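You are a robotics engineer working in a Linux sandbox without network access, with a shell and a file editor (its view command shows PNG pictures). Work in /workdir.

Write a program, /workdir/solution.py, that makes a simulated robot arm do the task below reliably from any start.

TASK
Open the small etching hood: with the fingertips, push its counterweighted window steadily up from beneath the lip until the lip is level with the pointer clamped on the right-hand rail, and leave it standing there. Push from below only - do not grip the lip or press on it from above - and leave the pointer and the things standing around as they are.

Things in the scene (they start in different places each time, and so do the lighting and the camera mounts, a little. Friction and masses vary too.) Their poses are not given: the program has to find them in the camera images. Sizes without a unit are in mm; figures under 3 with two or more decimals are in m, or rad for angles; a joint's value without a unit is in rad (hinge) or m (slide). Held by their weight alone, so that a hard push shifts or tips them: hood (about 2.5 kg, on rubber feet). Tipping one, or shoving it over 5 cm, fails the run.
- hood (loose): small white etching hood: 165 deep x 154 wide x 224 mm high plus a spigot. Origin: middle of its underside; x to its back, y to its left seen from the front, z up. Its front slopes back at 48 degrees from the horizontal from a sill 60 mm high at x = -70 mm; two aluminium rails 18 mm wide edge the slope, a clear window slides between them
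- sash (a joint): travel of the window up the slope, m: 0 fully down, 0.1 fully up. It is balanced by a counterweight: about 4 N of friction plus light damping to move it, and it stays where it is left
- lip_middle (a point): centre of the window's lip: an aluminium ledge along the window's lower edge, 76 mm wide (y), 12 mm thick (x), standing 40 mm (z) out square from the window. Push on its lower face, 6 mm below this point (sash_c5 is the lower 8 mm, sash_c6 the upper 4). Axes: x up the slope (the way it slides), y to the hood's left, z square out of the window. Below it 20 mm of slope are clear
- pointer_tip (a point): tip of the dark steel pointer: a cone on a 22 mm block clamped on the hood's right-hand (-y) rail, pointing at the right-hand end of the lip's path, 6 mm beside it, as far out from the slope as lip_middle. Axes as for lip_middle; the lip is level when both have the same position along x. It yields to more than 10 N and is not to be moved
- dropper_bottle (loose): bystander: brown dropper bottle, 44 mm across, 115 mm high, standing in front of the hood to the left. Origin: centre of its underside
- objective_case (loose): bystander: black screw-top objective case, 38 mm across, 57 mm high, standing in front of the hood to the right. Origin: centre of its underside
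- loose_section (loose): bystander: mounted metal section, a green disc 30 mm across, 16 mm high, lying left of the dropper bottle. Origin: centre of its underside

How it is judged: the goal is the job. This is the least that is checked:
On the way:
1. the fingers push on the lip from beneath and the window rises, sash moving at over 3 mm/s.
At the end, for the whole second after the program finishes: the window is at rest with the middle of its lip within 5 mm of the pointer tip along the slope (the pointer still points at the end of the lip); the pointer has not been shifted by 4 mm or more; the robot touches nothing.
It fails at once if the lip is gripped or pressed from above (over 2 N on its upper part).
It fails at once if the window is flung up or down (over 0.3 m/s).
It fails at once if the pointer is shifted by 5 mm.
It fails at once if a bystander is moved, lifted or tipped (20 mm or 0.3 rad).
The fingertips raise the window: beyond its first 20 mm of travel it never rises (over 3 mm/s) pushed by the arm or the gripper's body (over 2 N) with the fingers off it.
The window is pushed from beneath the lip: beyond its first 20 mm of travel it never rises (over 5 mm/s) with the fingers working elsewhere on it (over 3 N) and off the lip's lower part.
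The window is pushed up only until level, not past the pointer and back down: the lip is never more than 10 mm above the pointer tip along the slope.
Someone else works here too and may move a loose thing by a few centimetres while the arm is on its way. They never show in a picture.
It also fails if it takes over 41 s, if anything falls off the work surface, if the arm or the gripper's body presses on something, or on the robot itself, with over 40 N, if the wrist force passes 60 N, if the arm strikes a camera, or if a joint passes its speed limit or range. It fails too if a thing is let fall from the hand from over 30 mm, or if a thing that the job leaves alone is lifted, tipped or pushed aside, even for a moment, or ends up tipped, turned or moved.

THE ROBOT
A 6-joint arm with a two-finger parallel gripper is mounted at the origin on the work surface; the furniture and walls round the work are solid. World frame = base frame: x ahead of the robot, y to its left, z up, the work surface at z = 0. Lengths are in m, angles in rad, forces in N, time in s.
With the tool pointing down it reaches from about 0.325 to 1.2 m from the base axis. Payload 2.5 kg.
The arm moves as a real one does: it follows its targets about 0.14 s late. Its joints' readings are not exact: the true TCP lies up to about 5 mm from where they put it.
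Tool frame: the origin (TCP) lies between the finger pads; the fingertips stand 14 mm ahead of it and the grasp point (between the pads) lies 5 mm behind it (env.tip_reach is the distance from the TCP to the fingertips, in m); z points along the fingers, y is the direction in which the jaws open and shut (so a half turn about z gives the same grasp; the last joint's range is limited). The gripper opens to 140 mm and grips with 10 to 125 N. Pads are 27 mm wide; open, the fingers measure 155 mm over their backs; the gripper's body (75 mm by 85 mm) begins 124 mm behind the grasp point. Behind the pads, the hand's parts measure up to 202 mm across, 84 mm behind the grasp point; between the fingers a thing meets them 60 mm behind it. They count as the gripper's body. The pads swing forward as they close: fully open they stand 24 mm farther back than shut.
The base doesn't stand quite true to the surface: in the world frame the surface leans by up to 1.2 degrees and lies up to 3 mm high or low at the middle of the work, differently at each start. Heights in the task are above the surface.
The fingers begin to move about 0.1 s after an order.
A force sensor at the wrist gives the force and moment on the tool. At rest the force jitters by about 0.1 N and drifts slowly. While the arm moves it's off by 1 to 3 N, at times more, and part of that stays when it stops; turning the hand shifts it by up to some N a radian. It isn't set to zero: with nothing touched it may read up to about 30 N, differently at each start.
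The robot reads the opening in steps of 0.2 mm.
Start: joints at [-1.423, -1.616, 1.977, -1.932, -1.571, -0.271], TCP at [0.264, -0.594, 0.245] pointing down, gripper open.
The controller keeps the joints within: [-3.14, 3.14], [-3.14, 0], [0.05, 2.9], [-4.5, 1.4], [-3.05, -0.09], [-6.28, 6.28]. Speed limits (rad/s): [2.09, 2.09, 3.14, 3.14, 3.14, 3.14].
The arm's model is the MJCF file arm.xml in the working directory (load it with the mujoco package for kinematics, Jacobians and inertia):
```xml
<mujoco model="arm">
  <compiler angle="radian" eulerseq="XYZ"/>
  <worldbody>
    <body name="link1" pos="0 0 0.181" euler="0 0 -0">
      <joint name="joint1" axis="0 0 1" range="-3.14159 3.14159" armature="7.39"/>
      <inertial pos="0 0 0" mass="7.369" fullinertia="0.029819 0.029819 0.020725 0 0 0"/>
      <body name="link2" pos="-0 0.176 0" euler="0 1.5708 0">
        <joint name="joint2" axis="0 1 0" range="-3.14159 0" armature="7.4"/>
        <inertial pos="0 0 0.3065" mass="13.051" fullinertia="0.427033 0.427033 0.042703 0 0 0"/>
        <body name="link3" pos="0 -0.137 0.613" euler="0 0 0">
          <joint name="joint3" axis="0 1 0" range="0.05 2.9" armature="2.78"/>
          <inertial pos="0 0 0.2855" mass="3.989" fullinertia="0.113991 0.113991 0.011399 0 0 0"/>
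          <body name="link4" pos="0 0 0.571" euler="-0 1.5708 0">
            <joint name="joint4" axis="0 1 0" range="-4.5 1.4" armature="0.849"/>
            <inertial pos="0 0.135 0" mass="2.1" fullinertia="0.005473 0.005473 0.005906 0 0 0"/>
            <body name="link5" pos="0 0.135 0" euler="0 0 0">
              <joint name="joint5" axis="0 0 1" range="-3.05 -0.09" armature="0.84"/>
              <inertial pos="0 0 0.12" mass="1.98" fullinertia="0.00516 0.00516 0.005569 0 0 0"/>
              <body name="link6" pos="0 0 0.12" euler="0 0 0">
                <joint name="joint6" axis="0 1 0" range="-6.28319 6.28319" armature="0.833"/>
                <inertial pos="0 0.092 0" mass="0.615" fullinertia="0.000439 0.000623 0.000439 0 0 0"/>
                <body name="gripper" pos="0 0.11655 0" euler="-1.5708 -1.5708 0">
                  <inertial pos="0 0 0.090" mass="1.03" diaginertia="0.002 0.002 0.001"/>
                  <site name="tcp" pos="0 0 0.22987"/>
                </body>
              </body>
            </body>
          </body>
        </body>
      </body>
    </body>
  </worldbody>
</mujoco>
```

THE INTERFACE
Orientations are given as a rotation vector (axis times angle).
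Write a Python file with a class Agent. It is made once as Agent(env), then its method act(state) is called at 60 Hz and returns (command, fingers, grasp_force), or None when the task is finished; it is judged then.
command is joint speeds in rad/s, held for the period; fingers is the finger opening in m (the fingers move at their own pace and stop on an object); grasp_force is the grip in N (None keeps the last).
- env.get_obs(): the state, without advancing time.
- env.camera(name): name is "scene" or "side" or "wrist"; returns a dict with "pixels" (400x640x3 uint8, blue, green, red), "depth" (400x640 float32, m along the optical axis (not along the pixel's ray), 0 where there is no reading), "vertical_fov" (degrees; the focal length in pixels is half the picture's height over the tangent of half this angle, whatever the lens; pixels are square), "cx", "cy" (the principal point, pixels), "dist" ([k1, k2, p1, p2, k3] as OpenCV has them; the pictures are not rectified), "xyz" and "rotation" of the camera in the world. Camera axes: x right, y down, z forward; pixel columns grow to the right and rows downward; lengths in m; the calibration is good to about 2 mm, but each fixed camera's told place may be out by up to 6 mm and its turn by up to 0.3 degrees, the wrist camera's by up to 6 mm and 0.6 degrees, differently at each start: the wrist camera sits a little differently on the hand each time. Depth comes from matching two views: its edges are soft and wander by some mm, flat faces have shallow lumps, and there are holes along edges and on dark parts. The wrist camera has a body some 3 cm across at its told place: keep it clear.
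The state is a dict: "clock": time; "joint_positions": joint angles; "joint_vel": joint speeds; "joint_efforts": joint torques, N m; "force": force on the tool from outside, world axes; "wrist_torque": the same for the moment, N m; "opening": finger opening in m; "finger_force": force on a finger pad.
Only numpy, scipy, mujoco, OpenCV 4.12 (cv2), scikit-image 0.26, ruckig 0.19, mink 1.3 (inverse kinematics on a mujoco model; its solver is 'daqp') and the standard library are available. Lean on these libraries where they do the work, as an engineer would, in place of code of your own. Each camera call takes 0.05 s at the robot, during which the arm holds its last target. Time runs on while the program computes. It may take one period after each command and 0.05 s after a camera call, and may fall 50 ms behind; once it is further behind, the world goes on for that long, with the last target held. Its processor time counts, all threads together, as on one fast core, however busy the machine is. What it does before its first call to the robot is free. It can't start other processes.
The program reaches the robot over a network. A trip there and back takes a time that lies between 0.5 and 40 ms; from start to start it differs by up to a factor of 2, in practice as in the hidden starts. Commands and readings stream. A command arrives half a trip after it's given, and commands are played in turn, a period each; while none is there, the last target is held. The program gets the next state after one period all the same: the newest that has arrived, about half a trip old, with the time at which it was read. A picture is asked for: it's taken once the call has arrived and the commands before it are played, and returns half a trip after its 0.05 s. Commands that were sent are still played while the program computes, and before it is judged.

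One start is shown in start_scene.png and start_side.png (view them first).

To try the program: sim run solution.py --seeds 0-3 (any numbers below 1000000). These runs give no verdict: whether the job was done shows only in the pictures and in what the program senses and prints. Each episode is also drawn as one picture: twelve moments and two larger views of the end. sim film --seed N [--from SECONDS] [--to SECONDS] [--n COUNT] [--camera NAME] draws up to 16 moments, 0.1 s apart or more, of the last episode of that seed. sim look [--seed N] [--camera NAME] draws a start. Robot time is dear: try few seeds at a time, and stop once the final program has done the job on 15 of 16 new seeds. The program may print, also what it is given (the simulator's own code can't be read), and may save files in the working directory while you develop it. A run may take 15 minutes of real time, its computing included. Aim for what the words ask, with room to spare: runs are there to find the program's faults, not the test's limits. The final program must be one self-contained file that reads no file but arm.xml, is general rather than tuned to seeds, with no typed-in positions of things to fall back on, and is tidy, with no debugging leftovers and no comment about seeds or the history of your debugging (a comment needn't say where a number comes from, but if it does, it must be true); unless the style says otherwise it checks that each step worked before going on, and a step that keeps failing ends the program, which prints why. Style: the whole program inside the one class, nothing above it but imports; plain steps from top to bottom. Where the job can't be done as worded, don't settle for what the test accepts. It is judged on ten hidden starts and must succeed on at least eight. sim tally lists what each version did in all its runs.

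```bash
cd /workdir; ls -la; cat arm.xml | head -5; sim --help; nproc
```

View /workdir/start_scene.png

View /workdir/start_side.png

```text
total 700
drwxr-xr-x  3 agent agent   4096 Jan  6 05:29 .
drwxr-xr-x 23 root  root    4096 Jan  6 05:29 ..
-rw-r--r--  1 agent agent   1916 Jan  1  1970 arm.xml
drwxr-xr-x  2 agent agent   4096 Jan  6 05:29 pics
-rw-r--r--  1 agent agent 353721 Jan  1  1970 start_scene.png
-rw-r--r--  1 agent agent 340513 Jan  1  1970 start_side.png
<mujoco model="arm">
  <compiler angle="radian" eulerseq="XYZ"/>
  <worldbody>
    <body name="link1" pos="0 0 0.181" euler="0 0 -0">
      <joint name="joint1" axis="0 0 1" range="-3.14159 3.14159" armature="7.39"/>
usage: sim [-h] {run,look,film,tally} ...

positional arguments:
  {run,look,film,tally}

options:
  -h, --help            show this help message and exit
4
```

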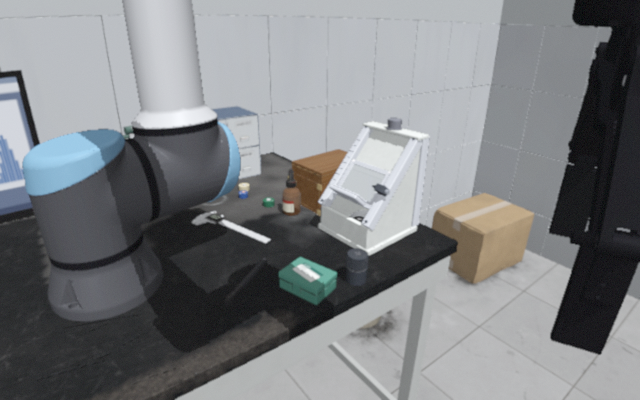

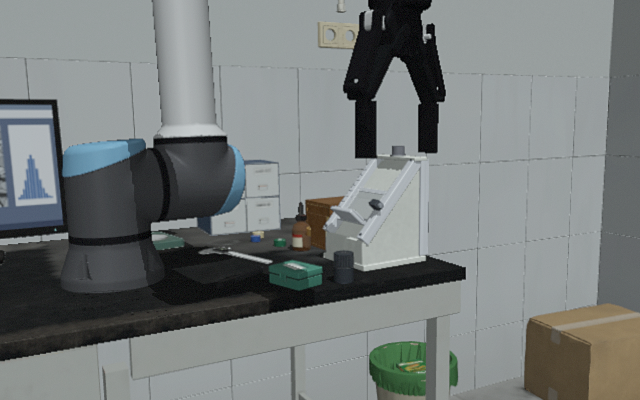

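```bash
cd /workdir; sim run --help; sim look --help; sim film --help; sim tally; ls pics; for s in 1 2 3; do sim look --seed $s; done; sim look --seed 1 --camera wrist
```

```text
usage: sim run [-h] [--seeds SEEDS] [--film] program

positional arguments:
  program

options:
  -h, --help     show this help message and exit
  --seeds SEEDS
  --film
usage: sim look [-h] [--seed SEED] [--camera CAMERA]

options:
  -h, --help       show this help message and exit
  --seed SEED
  --camera CAMERA
usage: sim film [-h] [--seed SEED] [--from START] [--to STOP] [--n N]
                [--camera CAMERA]

options:
  -h, --help       show this help message and exit
  --seed SEED
  --from START
  --to STOP
  --n N
  --camera CAMERA
no runs yet
picture: /workdir/pics/look_1.png
picture: /workdir/pics/look_2.png
picture: /workdir/pics/look_3.png
picture: /workdir/pics/look_4.png
```

View /workdir/pics/look_1.png

View /workdir/pics/look_2.png

View /workdir/pics/look_3.png

View /workdir/pics/look_4.png

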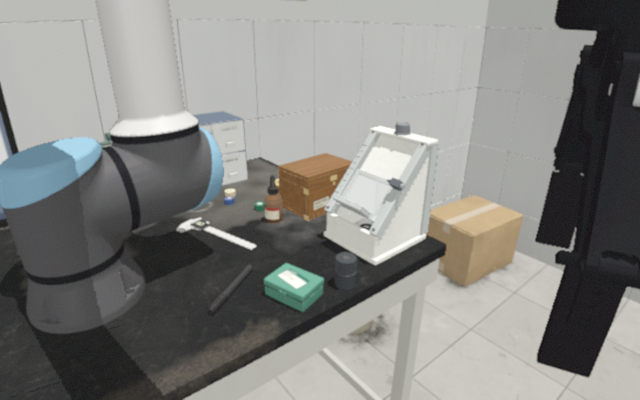

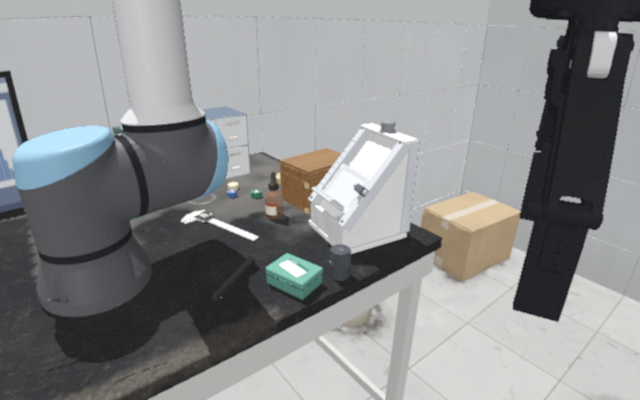

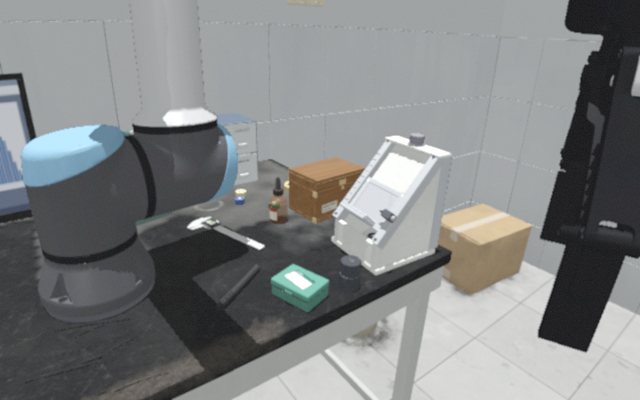

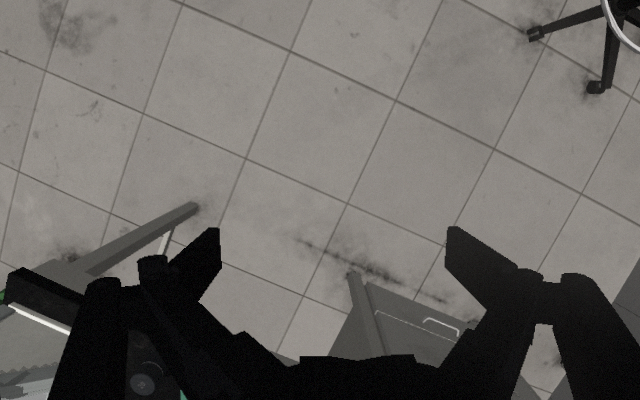

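```bash
cd /workdir; mkdir -p dev; cat > dev/grab.py <<'E'
import numpy as np, pickle, time
class Agent:
    def __init__(s, env):
        s.env=env
    def act(s, st):
        d={n:s.env.camera(n) for n in ('scene','side','wrist')}
        d['st']=st
        print(st, s.env.tip_reach, [a for a in dir(s.env) if a[0]!='_'])
        for n in ('scene','side','wrist'): print({k:v for k,v in d[n].items() if k not in('pixels','depth')})
        import os
        i=len([f for f in os.listdir('/workdir/dev') if f.startswith('g_')])
        pickle.dump(d,open(f'/workdir/dev/g_{i}.pkl','wb'))
        return None
E
sim run dev/grab.py --seeds 1-3; ls dev; python -c "import matplotlib; print(matplotlib.__version__)"
```

```text
seed 1: ran (1.47 s)
  peaks (forces smoothed over 0.04 s; joint_speed as a share of its limit): {'wrist_N': 0.03, 'joint_speed': 0.0}
  printed:
    {'clock': 0.0, 'joint_positions': array([-1.42299959, -1.61629818,  1.97740046, -1.93190235, -1.57080079,
           -0.27099827]), 'joint_vel': array([ 1.17153764e-04, -4.91544103e-05, -3.28213492e-04,  1.93522179e-04,
            1.19356484e-03,  2.73696390e-04]), 'joint_efforts': array([ 6.50347114e-01, -4.05061273e+01, -4.46825044e+01, -4.26893529e+00,
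            2.66442211e-02,  6.09970173e-03]), 'force': array([  2.47840721, -15.76047093,  -7.15418137]), 'wrist_torque': array([0.04428164, 0.00723416, 0.00948341]), 'finger_force': 0.0, 'opening': 0.14005599999999999} 0.014 ['MotionError', 'camera', 'get_obs', 'tip_reach']
    {'vertical_fov': 55.507811222222685, 'cx': 313.2661118489892, 'cy': 189.54270453788135, 'dist': array([-0.06770864,  0.        ,  0.        ,  0.        ,  0.        ]), 'xyz': array([-0.00078041, -0.66218119,  0.42329568]), 'rotation': array([-1.88402597,  0.65413869, -0.41216377])}
    {'vertical_fov': 36.91308273156488, 'cx': 328.2089890870695, 'cy': 211.20637225573648, 'dist': array([0.03322212, 0.        , 0.        , 0.        , 0.        ]), 'xyz': array([-0.14980936, -1.19465161,  0.32085463]), 'rotation': array([-1.70977616,  0.44957153, -0.33735865])}
    {'vertical_fov': 61.19172084472936, 'cx': 315.7067971502771, 'cy': 202.97793052732962, 'dist': array([-0.07331942,  0.        ,  0.        ,  0.        ,  0.        ]), 'xyz': array([ 0.30459642, -0.64736318,  0.454538  ]), 'rotation': array([ 0.64251711, -3.01768273, -0.3024553 ])}
seed 2: ran (1.47 s)
  peaks (forces smoothed over 0.04 s; joint_speed as a share of its limit): {'wrist_N': 0.03, 'joint_speed': 0.0}
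  printed:
    {'clock': 0.0, 'joint_positions': array([-1.42299474, -1.61629808,  1.97740263, -1.93189913, -1.57080455,
           -0.27099567]), 'joint_vel': array([-4.99449306e-05, -1.83831368e-04,  9.00747625e-04, -6.33387080e-04,
            1.35753618e-03, -5.62640058e-04]), 'joint_efforts': array([-6.48348757e-01, -3.95642486e+01, -4.48975184e+01, -4.29815027e+00,
           -3.19952508e-02, -4.73254194e-03]), 'force': array([ -0.6423114 ,  -6.0306921 , -23.80384771]), 'wrist_torque': array([ 0.1651852 , -0.34849156,  0.08481428]), 'finger_force': 0.0, 'opening': 0.14005599999999999} 0.014 ['MotionError', 'camera', 'get_obs', 'tip_reach']
    {'vertical_fov': 55.507811222222685, 'cx': 313.2661118489892, 'cy': 189.54270453788135, 'dist': array([-0.06770864,  0.        ,  0.        ,  0.        ,  0.        ]), 'xyz': array([-0.03002248, -0.68708707,  0.4099327 ]), 'rotation': array([-1.87668349,  0.63543674, -0.42496911])}
    {'vertical_fov': 36.91308273156488, 'cx': 328.2089890870695, 'cy': 211.20637225573648, 'dist': array([0.03322212, 0.        , 0.        , 0.        , 0.        ]), 'xyz': array([-0.15099654, -1.20414426,  0.28599063]), 'rotation': array([-1.65741163,  0.42842674, -0.34321063])}
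    {'vertical_fov': 61.19172084472936, 'cx': 315.7067971502771, 'cy': 202.97793052732962, 'dist': array([-0.07331942,  0.        ,  0.        ,  0.        ,  0.        ]), 'xyz': array([ 0.3045943 , -0.64735987,  0.45454156]), 'rotation': array([ 0.64251646, -3.01768284, -0.30245537])}
seed 3: ran (1.47 s)
  peaks (forces smoothed over 0.04 s; joint_speed as a share of its limit): {'wrist_N': 0.03, 'joint_speed': 0.0}
  printed:
    {'clock': 0.0, 'joint_positions': array([-1.42299798, -1.61629874,  1.9773993 , -1.93189971, -1.570796  ,
           -0.27100005]), 'joint_vel': array([-7.41393847e-04,  5.97782246e-04,  1.96720707e-05,  5.53346387e-04,
           -4.36389902e-04, -1.83016662e-04]), 'joint_efforts': array([-9.10160837e-01, -4.04023512e+01, -4.47105221e+01, -4.26566882e+00,
           -6.44121007e-02, -8.64203932e-04]), 'force': array([ 7.80901583, -0.03599219,  0.72029243]), 'wrist_torque': array([-0.0115793 , -0.10020819,  0.06713059]), 'finger_force': 0.0, 'opening': 0.14005599999999999} 0.014 ['MotionError', 'camera', 'get_obs', 'tip_reach']
    {'vertical_fov': 55.507811222222685, 'cx': 313.2661118489892, 'cy': 189.54270453788135, 'dist': array([-0.06770864,  0.        ,  0.        ,  0.        ,  0.        ]), 'xyz': array([-0.02728007, -0.67204873,  0.40989075]), 'rotation': array([-1.88182613,  0.57826247, -0.44682092])}
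    {'vertical_fov': 36.91308273156488, 'cx': 328.2089890870695, 'cy': 211.20637225573648, 'dist': array([0.03322212, 0.        , 0.        , 0.        , 0.        ]), 'xyz': array([-0.17875723, -1.20417544,  0.27990658]), 'rotation': array([-1.69261736,  0.3915075 , -0.40253804])}
    {'vertical_fov': 61.19172084472936, 'cx': 315.7067971502771, 'cy': 202.97793052732962, 'dist': array([-0.07331942,  0.        ,  0.        ,  0.        ,  0.        ]), 'xyz': array([ 0.30459364, -0.64736373,  0.45453717]), 'rotation': array([ 0.6425166 , -3.01768286, -0.30245515])}
3 run
g_0.pkl
g_1.pkl
g_2.pkl
grab.py
Traceback (most recent call last):
  File "<string>", line 1, in <module>
    import matplotlib; print(matplotlib.__version__)
    ^^^^^^^^^^^^^^^^^
ModuleNotFoundError: No module named 'matplotlib'
```

```bash
cd /workdir; cat > dev/u.py <<'E'
import numpy as np, cv2, pickle, mujoco
from scipy.spatial.transform import Rotation as R
def cloud(c):
    h,w=c['depth'].shape; f=h/2/np.tan(np.radians(c['vertical_fov'])/2)
    K=np.array([[f,0,c['cx']],[0,f,c['cy']],[0,0,1]])
    uv=np.stack(np.meshgrid(np.arange(w),np.arange(h)),-1).reshape(-1,1,2).astype(float)
    n=cv2.undistortPoints(uv,K,c['dist']).reshape(h,w,2)
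    p=np.dstack([n,np.ones((h,w))])*c['depth'][...,None]
    P=p@R.from_rotvec(c['rotation']).as_matrix().T+c['xyz']
    P[c['depth']==0]=np.nan
    return P
def plot(P,C,a,b,ra,rb,s,order=None,grid=.05,r=1):
    W=int((ra[1]-ra[0])*s);H=int((rb[1]-rb[0])*s)
    im=np.full((H,W,3),(90,40,40),np.uint8)
    for g in np.arange(np.ceil(ra[0]/grid)*grid,ra[1],grid):
        x=int((g-ra[0])*s);im[:,min(x,W-1)]=(130,80,80);cv2.putText(im,'%.2f'%g,(x,12),0,.35,(0,255,255))
    for g in np.arange(np.ceil(rb[0]/grid)*grid,rb[1],grid):
        y=H-1-int((g-rb[0])*s);im[max(y,0)]=(130,80,80);cv2.putText(im,'%.2f'%g,(0,y),0,.35,(0,255,255))
    ok=np.isfinite(P).all(1);P=P[ok];C=C[ok]
    if order is not None:
        o=np.argsort(P[:,order]);P=P[o];C=C[o]
    x=((P[:,a]-ra[0])*s).astype(int);y=H-1-((P[:,b]-rb[0])*s).astype(int)
    k=(x>=0)&(x<W-r)&(y>=0)&(y<H-r)
    for i in range(r):
      for j in range(r): im[y[k]+i,x[k]+j]=C[k]
    return im
m=mujoco.MjModel.from_xml_path('/workdir/arm.xml');d=mujoco.MjData(m)
def fk(q):
    d.qpos[:]=q;mujoco.mj_kinematics(m,d);return d.site_xpos[0].copy(),d.site_xmat[0].reshape(3,3).copy()
E
cat > dev/a.py <<'E'
from u import *
ims=[]
for i in range(3):
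    g=pickle.load(open(f'g_{i}.pkl','rb'))
    P=np.vstack([cloud(g[n]).reshape(-1,3) for n in('scene','side')]);C=np.vstack([g[n]['pixels'].reshape(-1,3) for n in('scene','side')])
    k=(P[:,2]>-.03)&(P[:,2]<.3)
    ims.append(plot(P[k],C[k],0,1,(.1,.9),(-.5,.6),750,2,.1,2))
p,Rm=fk(g['st']['joint_positions']);print(p,Rm);w=g['wrist'];print(Rm.T@(w['xyz']-p),Rm.T@R.from_rotvec(w['rotation']).as_matrix())
cv2.imwrite('o.png',np.hstack(ims))
cv2.imwrite('o2.png',np.vstack([np.hstack([g[n]['pixels'],cv2.applyColorMap(np.clip(g[n]['depth']*k,0,255).astype(np.uint8),cv2.COLORMAP_TURBO)]) for n,k in(('scene',170),('side',120),('wrist',600))]))
E
cd dev; python a.py
```

View /workdir/dev/o.png

View /workdir/dev/o2.png

```text
[ 0.26432807 -0.59384187  0.24520572] [[ 4.06663242e-01 -9.13578134e-01 -8.30489119e-06]
 [-9.13578134e-01 -4.06663242e-01  1.40978918e-06]
 [-4.66524655e-06  7.01385756e-06 -1.00000000e+00]]
[ 0.06527058 -0.01502167 -0.20933269] [[ 7.64645998e-04 -9.80111850e-01 -1.98444394e-01]
 [ 9.99999705e-01  7.62897982e-04  8.52653010e-05]
 [ 6.78232961e-05 -1.98444401e-01  9.80112144e-01]]
```

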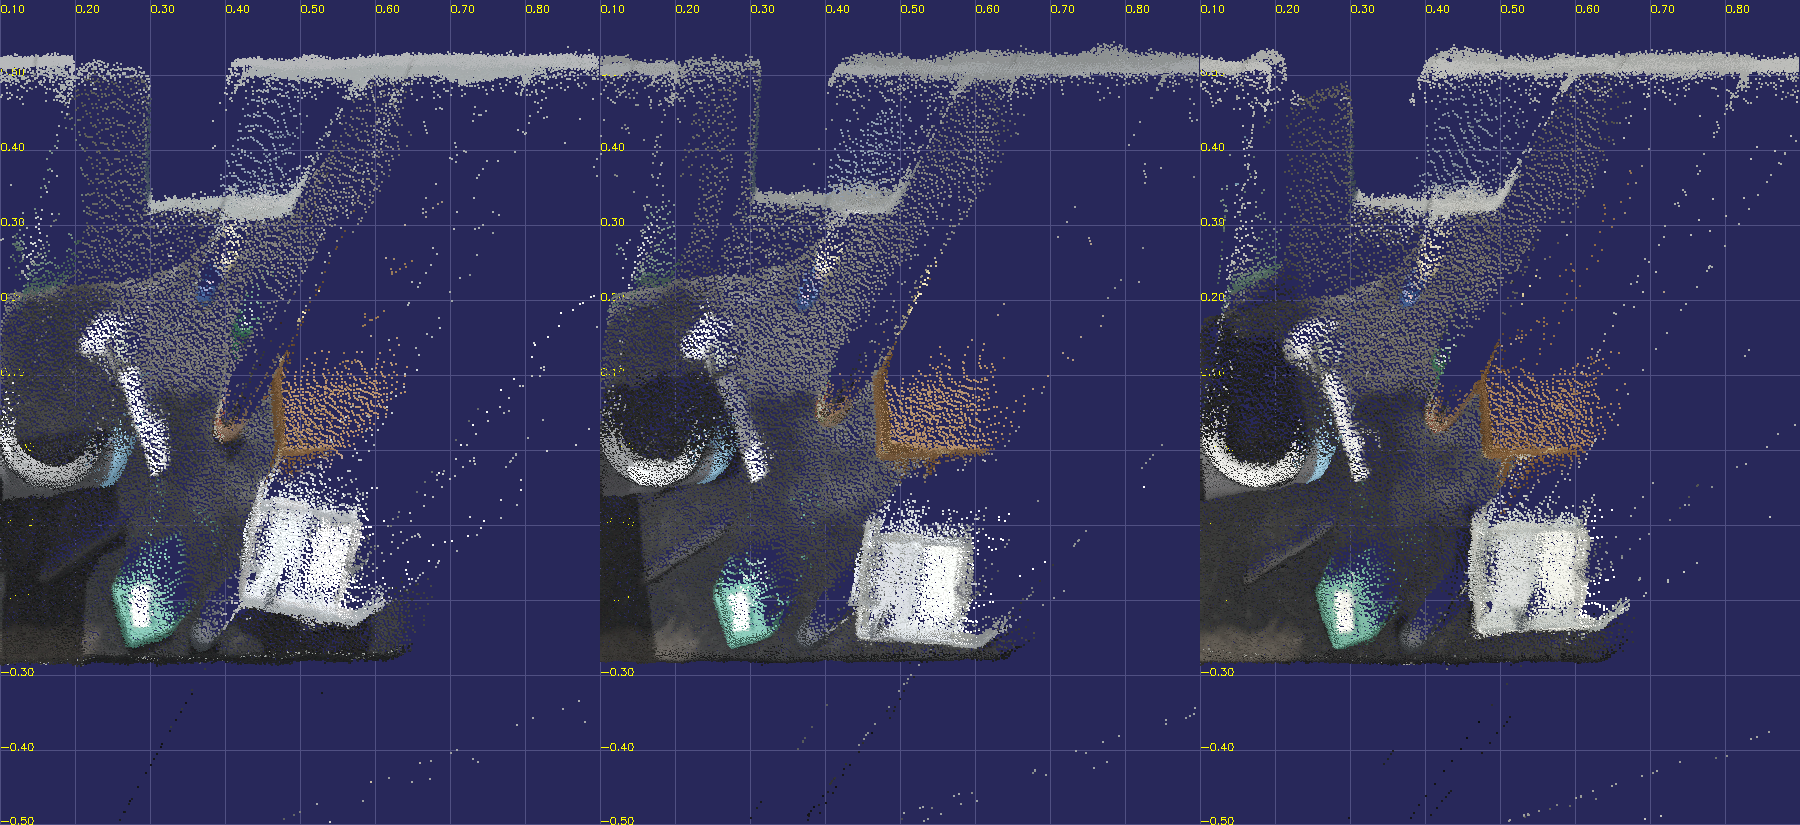

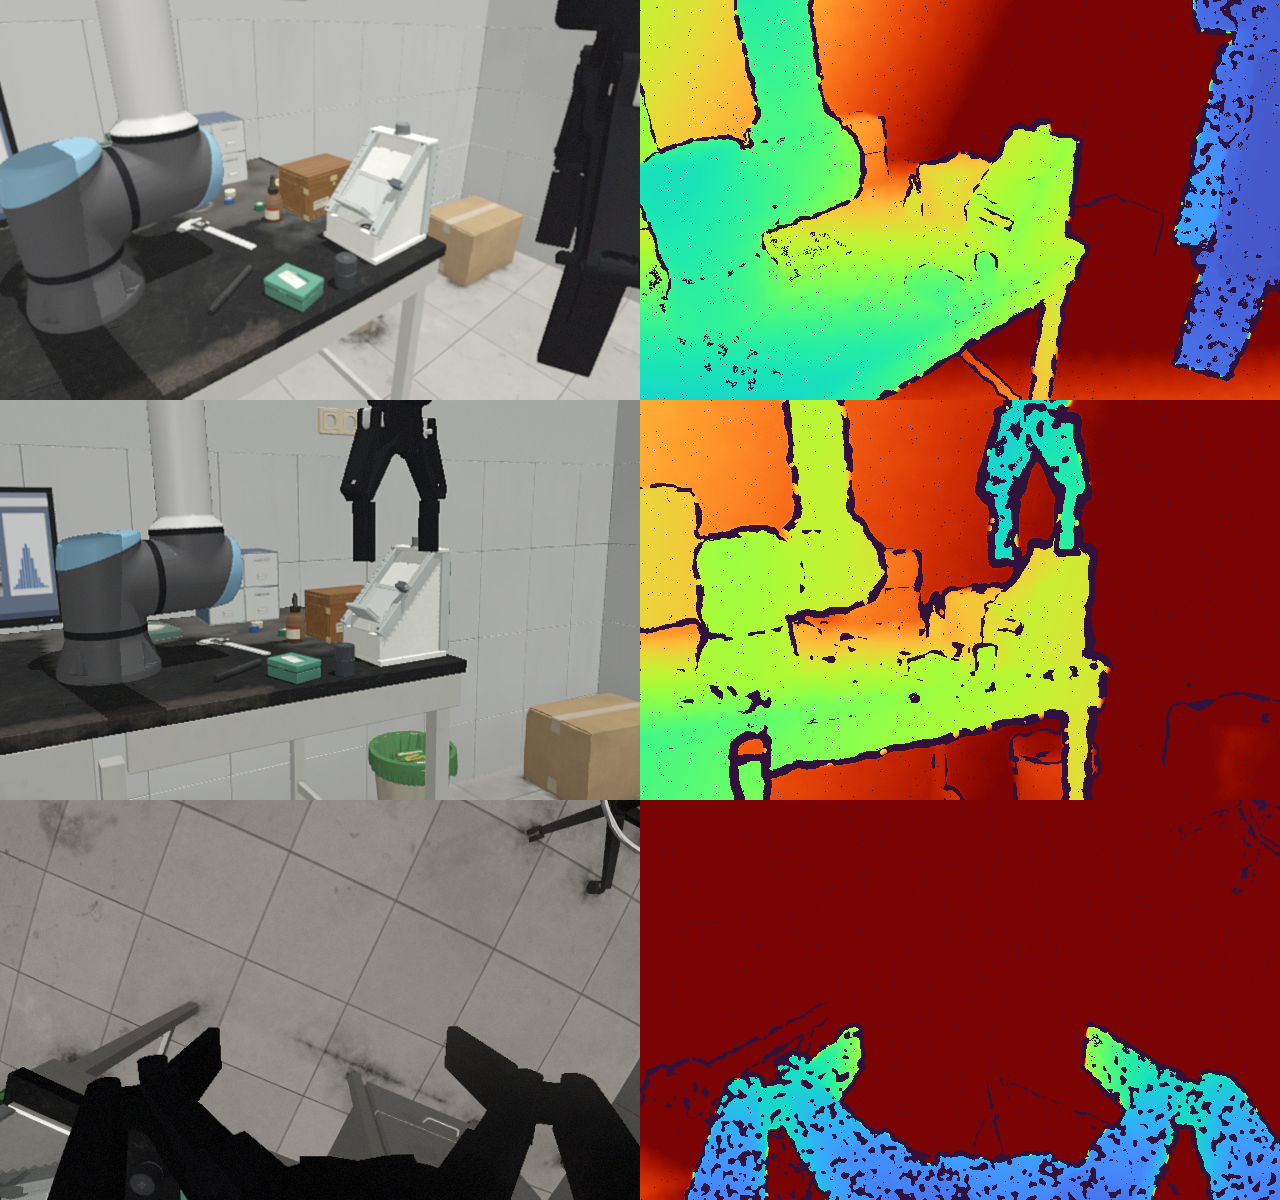

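```bash
cd /workdir/dev; cat > k.py <<'E'
from u import *
from scipy.optimize import least_squares
np.set_printoptions(precision=3,suppress=True,linewidth=150)
q0=np.array([-1.423,-1.616,1.977,-1.932,-1.571,-0.271])
def ik(p,Rm,q):
    def f(q):
        a,b=fk(q);return np.r_[a-p,.3*R.from_matrix(b@Rm.T).as_rotvec()]
    r=least_squares(f,q);return r.x,r.cost
def slope(yaw): return R.from_euler('ZY',[yaw,-np.radians(48)]).as_matrix()
def tool(phi,t): return R.from_euler('XY',[np.radians(180+phi),np.radians(t)]).as_matrix()
def seg(a,b,n=15): return np.linspace(a,b,n)
def clear(q):
    fk(q);X=lambda b,p:d.xpos[b]+d.xmat[b].reshape(3,3)@np.array(p)
    A=[(seg([0,0,0],[0,0,.2]),.095),(seg(X(1,[0,0,0]),X(2,[0,.03,0])),.09),(seg(X(2,[0,0,0]),X(2,[0,0,.613])),.06)]
    B=[(seg(X(4,[0,-.03,0]),X(5,[0,0,0])),.06),(seg(X(5,[0,0,-.06]),X(6,[0,0,0])),.055),(seg(X(6,[0,-.06,0]),X(7,[0,0,.1])),.055)]
    F=(seg(X(3,[0,0,0]),X(3,[0,0,.571])),.05)
    c=min(np.linalg.norm(a[:,None]-b,axis=2).min()-r-s for a,r in A for b,s in B)
    c2=np.linalg.norm(F[0][:,None]-seg(X(7,[0,0,0]),X(7,[.065,0,.03])),axis=2).min()-.09
    return np.array([c,c2])
if __name__=='__main__':
  for phi in(0,20,30,40):
    for yaw in(-.35,-.15,.15):
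      for sx in (0.01,.12):
        S=slope(yaw);o=np.array([.51,-.15,0])+R.from_euler('z',yaw).apply([-.07,0,.06])
        T=S@tool(phi,10);p=o+S@[sx,0,.025]-.014*T[:,2]
        q,c=ik(p,T,q0+[.3,0,.3,0,0,0]);print(phi,yaw,sx,q,'%.0e'%c,clear(q),d.xpos[6],T[:,2])
E
python k.py
```

```text
0 -0.35 0.01 [-1.656 -1.522  3.342 -3.787 -0.655 -1.098] 3e-04 [-0.1    0.177] [ 0.173 -0.015  0.286] [ 0.797 -0.291 -0.53 ]
0 -0.35 0.12 [-1.111 -2.064  2.986 -3.351 -0.946 -0.468] 3e-17 [-0.102  0.164] [ 0.215 -0.042  0.357] [ 0.797 -0.291 -0.53 ]
0 -0.15 0.01 [-2.227 -0.876  3.469 -3.505 -0.764 -2.379] 9e-05 [-0.075  0.173] [ 0.138 -0.106  0.281] [ 0.839 -0.127 -0.53 ]
0 -0.15 0.12 [-1.363 -2.388  2.946 -2.64  -0.653 -0.956] 5e-18 [-0.059  0.177] [ 0.2   -0.103  0.357] [ 0.839 -0.127 -0.53 ]
0 0.15 0.01 [-1.819 -2.346  2.859 -1.529 -0.673 -2.242] 1e-19 [-0.     0.176] [ 0.127 -0.208  0.275] [ 0.839  0.127 -0.53 ]
0 0.15 0.12 [-1.448 -2.264  2.797 -2.061 -0.559 -1.622] 2e-17 [0.034 0.18 ] [ 0.2   -0.197  0.357] [ 0.839  0.127 -0.53 ]
20 -0.35 0.01 [-2.138 -2.949  2.864 -0.688 -0.778 -2.268] 2e-26 [-0.096  0.172] [ 0.119 -0.137  0.261] [ 0.871  0.041 -0.49 ]
20 -0.35 0.12 [-1.486 -2.392  2.873 -2.12  -0.514 -1.227] 3e-20 [-0.008  0.181] [ 0.188 -0.162  0.343] [ 0.871  0.041 -0.49 ]
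20 -0.15 0.01 [-1.823 -2.264  2.846 -1.448 -0.699 -2.143] 3e-16 [-0.004  0.175] [ 0.124 -0.214  0.261] [ 0.845  0.213 -0.49 ]
20 -0.15 0.12 [-1.472 -2.182  2.756 -1.888 -0.531 -1.601] 9e-19 [0.06  0.181] [ 0.197 -0.225  0.343] [ 0.845  0.213 -0.49 ]
20 0.15 0.01 [-1.612 -1.8    2.66  -1.653 -0.759 -2.242] 2e-18 [0.104 0.173] [ 0.161 -0.326  0.261] [ 0.745  0.453 -0.49 ]
20 0.15 0.12 [-1.393 -1.9    2.568 -1.669 -0.621 -1.972] 1e-29 [0.157 0.178] [ 0.233 -0.315  0.343] [ 0.745  0.453 -0.49 ]
30 -0.35 0.01 [-1.891 -2.333  2.873 -1.295 -0.701 -2.137] 1e-22 [-0.035  0.175] [ 0.118 -0.196  0.243] [ 0.873  0.205 -0.442]
30 -0.35 0.12 [-1.511 -2.195  2.777 -1.819 -0.486 -1.563] 7e-17 [0.048 0.182] [ 0.187 -0.221  0.325] [ 0.873  0.205 -0.442]
30 -0.15 0.01 [-1.719 -1.927  2.761 -1.567 -0.721 -2.165] 2e-17 [0.047 0.174] [ 0.135 -0.273  0.243] [ 0.815  0.375 -0.442]
30 -0.15 0.12 [-1.456 -1.979  2.649 -1.678 -0.549 -1.826] 2e-24 [0.122 0.18 ] [ 0.208 -0.284  0.325] [ 0.815  0.375 -0.442]
30 0.15 0.01 [-1.533 -1.626  2.547 -1.577 -0.809 -2.271] 1e-17 [0.143 0.171] [ 0.188 -0.378  0.243] [ 0.668  0.599 -0.442]
30 0.15 0.12 [-1.349 -1.733  2.453 -1.51  -0.671 -2.09 ] 4e-17 [0.207 0.176] [ 0.261 -0.367  0.325] [ 0.668  0.599 -0.442]
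40 -0.35 0.01 [-1.774 -1.927  2.802 -1.495 -0.704 -2.161] 1e-23 [0.021 0.175] [ 0.126 -0.253  0.22 ] [ 0.853  0.363 -0.376]
40 -0.35 0.12 [-1.498 -1.968  2.674 -1.603 -0.501 -1.825] 6e-23 [0.11  0.182] [ 0.195 -0.278  0.301] [ 0.853  0.363 -0.376]
40 -0.15 0.01 [-1.634 -1.692  2.658 -1.547 -0.754 -2.212] 4e-19 [0.089 0.173] [ 0.154 -0.327  0.22 ] [ 0.764  0.525 -0.376]
40 -0.15 0.12 [-1.422 -1.785  2.538 -1.5   -0.586 -2.002] 2e-29 [0.174 0.179] [ 0.227 -0.338  0.301] [ 0.764  0.525 -0.376]
40 0.15 0.01 [-1.461 -1.475  2.434 -1.477 -0.862 -2.304] 2e-21 [0.18  0.168] [ 0.222 -0.424  0.22 ] [ 0.575  0.727 -0.376]
40 0.15 0.12 [-1.301 -1.578  2.339 -1.362 -0.727 -2.185] 1e-28 [0.238 0.174] [ 0.295 -0.413  0.301] [ 0.575  0.727 -0.376]
```

```bash
cd /workdir/dev; cat > mk.py <<'E'
from k import *
yaw=-.17;S=slope(yaw);o=np.array([.51,-.15,0])+R.from_euler('z',yaw).apply([-.07,0,.06])
Q=[];q=q0
for phi,t,pt in[(35,-10,[.09,-.04,.16]),(0,-42,[.09,0,.13]),(20,-15,[.05,-.02,.10]),(40,10,[.03,-.03,.10]),(40,10,[.0,0,.065])]:
    T=S@tool(phi,t);p=o+S@pt-.014*T[:,2];qn,c=ik(p,T,q)
    print(qn,c,clear(qn),p)
    print(np.array([np.r_[fk(x)[0],clear(x)] for x in np.linspace(q,qn,5)]));q=qn;Q.append(q.tolist())
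open('ex.py','w').write(f'''
import numpy as np,pickle
class Agent:
    def __init__(s,env): s.env=env;s.g=s.run()
    def act(s,st):
        s.st=st;v=next(s.g,None)
        return None if v is None else (v,0.,20)
    def run(s):
        q=s.st['joint_positions'].copy();out=[]
        for g in np.array({Q}):
            n=int(60*max(1.2,np.abs(g-q).max()*1.3));u=np.linspace(0,1,n);u=u**3*(10-15*u+6*u*u)
            for du in np.diff(u): yield du*(g-q)*60
            q=g
            for i in range(25): yield np.zeros(6)
            out.append(dict(st=s.st,**{{n:s.env.camera(n) for n in('wrist','scene','side')}}));print(s.st['joint_positions']-q,s.st['opening'],s.st['force'])
        pickle.dump(out,open('/workdir/dev/ex.pkl','wb'))
''')
E
python mk.py
```

```text
[-1.582 -2.095  2.391 -1.243 -0.968 -1.932] 1.3720016371161355e-21 [0.146 0.163] [ 0.368 -0.174  0.243]
[[ 0.264 -0.594  0.245  0.35   0.125]
 [ 0.279 -0.475  0.236  0.327  0.136]
 [ 0.302 -0.361  0.233  0.303  0.146]
 [ 0.333 -0.259  0.237  0.22   0.155]
 [ 0.368 -0.174  0.243  0.146  0.163]]
[-0.793 -2.131  2.376 -1.9   -1.51  -0.62 ] 2.5141813801218864e-22 [0.228 0.129] [ 0.404 -0.132  0.228]
[[ 0.368 -0.174  0.243  0.146  0.163]
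 [ 0.363 -0.147  0.219  0.16   0.156]
 [ 0.364 -0.136  0.206  0.185  0.148]
 [ 0.377 -0.135  0.209  0.22   0.139]
 [ 0.404 -0.132  0.228  0.228  0.129]]
[-1.469 -2.301  2.582 -1.626 -0.962 -1.562] 3.841780746711847e-20 [0.11  0.163] [ 0.39  -0.154  0.175]
[[ 0.404 -0.132  0.228  0.228  0.129]
 [ 0.386 -0.13   0.204  0.209  0.139]
 [ 0.379 -0.13   0.188  0.173  0.148]
 [ 0.382 -0.137  0.178  0.138  0.156]
 [ 0.39  -0.154  0.175  0.11   0.163]]
[-1.786 -1.857  2.585 -1.244 -0.866 -2.307] 2.730793079229437e-19 [0.057 0.168] [ 0.372 -0.166  0.154]
[[ 0.39  -0.154  0.175  0.11   0.163]
 [ 0.382 -0.155  0.158  0.094  0.165]
 [ 0.377 -0.155  0.149  0.08   0.166]
 [ 0.374 -0.158  0.148  0.067  0.167]
 [ 0.372 -0.166  0.154  0.057  0.168]]
[-1.769 -1.813  2.674 -1.384 -0.852 -2.296] 1.9193627701128628e-18 [0.038 0.169] [ 0.383 -0.137  0.109]
[[ 0.372 -0.166  0.154  0.057  0.168]
 [ 0.374 -0.159  0.142  0.051  0.168]
 [ 0.377 -0.152  0.131  0.046  0.168]
 [ 0.38  -0.145  0.12   0.042  0.169]
 [ 0.383 -0.137  0.109  0.038  0.169]]
```

```bash
cd /workdir; sim run dev/ex.py --seeds 1; cd dev; cat > b.py <<'E'
from u import *
E=pickle.load(open('ex.pkl','rb'))
cv2.imwrite('o2.png',np.vstack([np.hstack([g['wrist']['pixels'],cv2.applyColorMap(np.clip((g['wrist']['depth']-.1)*600,0,255).astype(np.uint8),cv2.COLORMAP_TURBO),g['side']['pixels']]) for g in E]))
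E
python b.py
```

View /workdir/dev/o2.png

```text
seed 1: stopped at 3.93 s: the arm or the gripper's body pressed on something with over 40 N (arm upper on levelling_press_c2) (3.93 s)
  peaks (forces smoothed over 0.04 s; joint_speed as a share of its limit): {'wrist_N': 1.25, 'joint_speed': 0.46}
  printed:
    [ 2.66241787e-06  3.62120708e-06 -5.56738467e-06 -9.87297313e-06
     -1.27913060e-05  2.96406480e-05] 0.0 [  2.3310159  -15.17168768  -7.24065791]
seed 1 drawn, picture: /workdir/pics/film_4_1.png
1 run
Traceback (most recent call last):
  File "/workdir/dev/b.py", line 2, in <module>
    E=pickle.load(open('ex.pkl','rb'))
                  ~~~~^^^^^^^^^^^^^^^
FileNotFoundError: [Errno 2] No such file or directory: 'ex.pkl'
```

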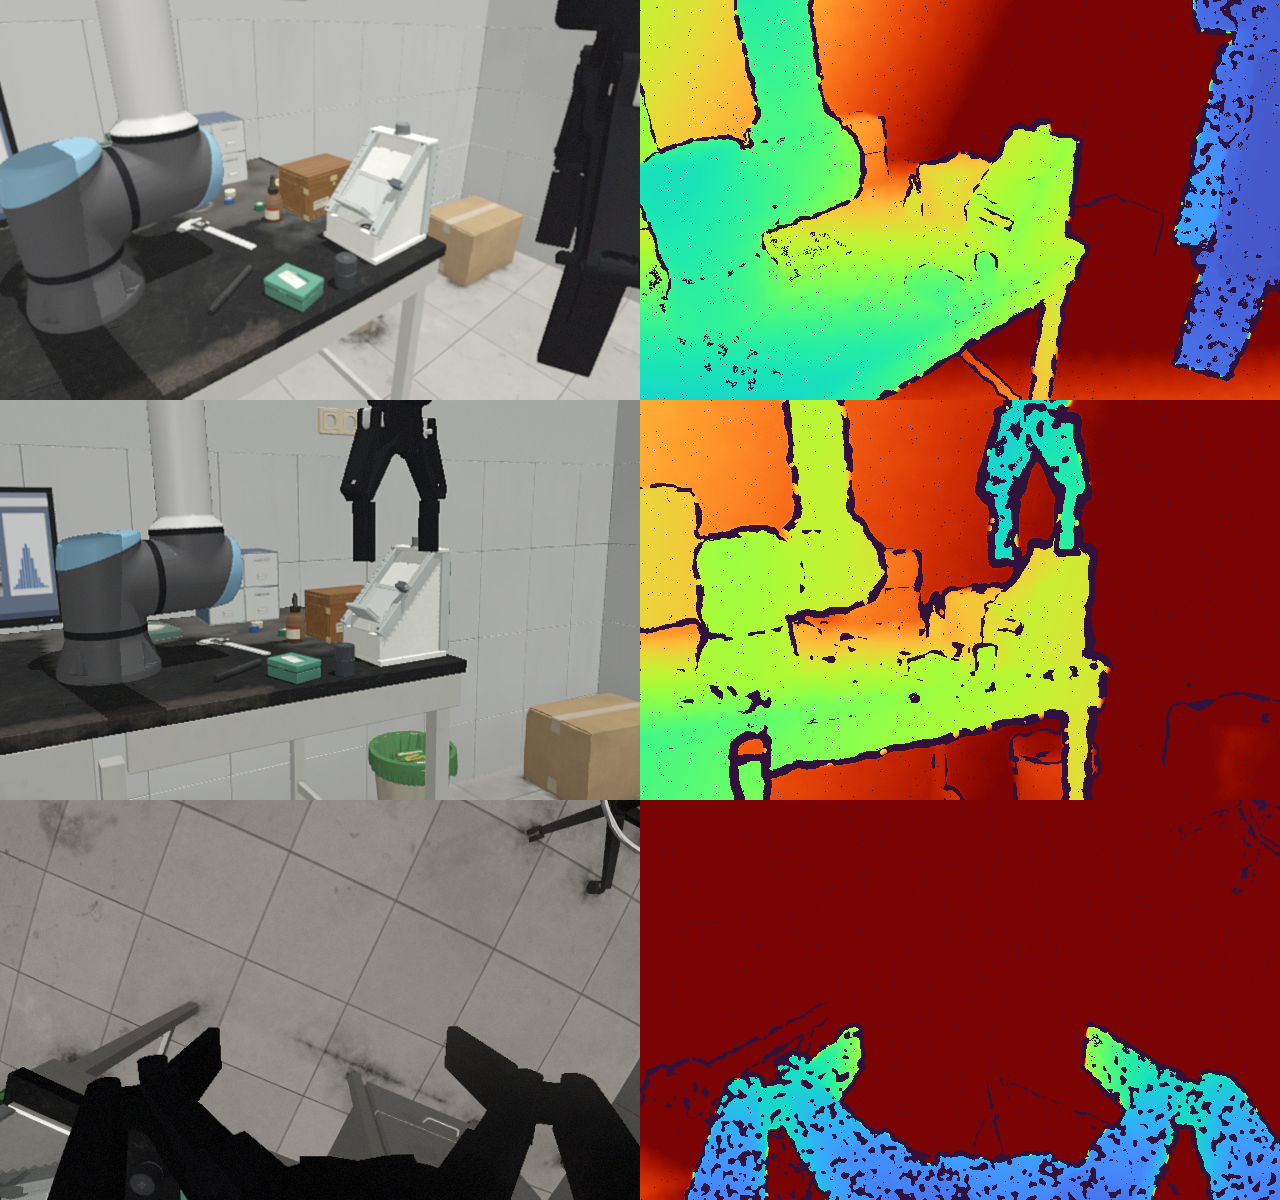

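View /workdir/pics/film_4_1.png

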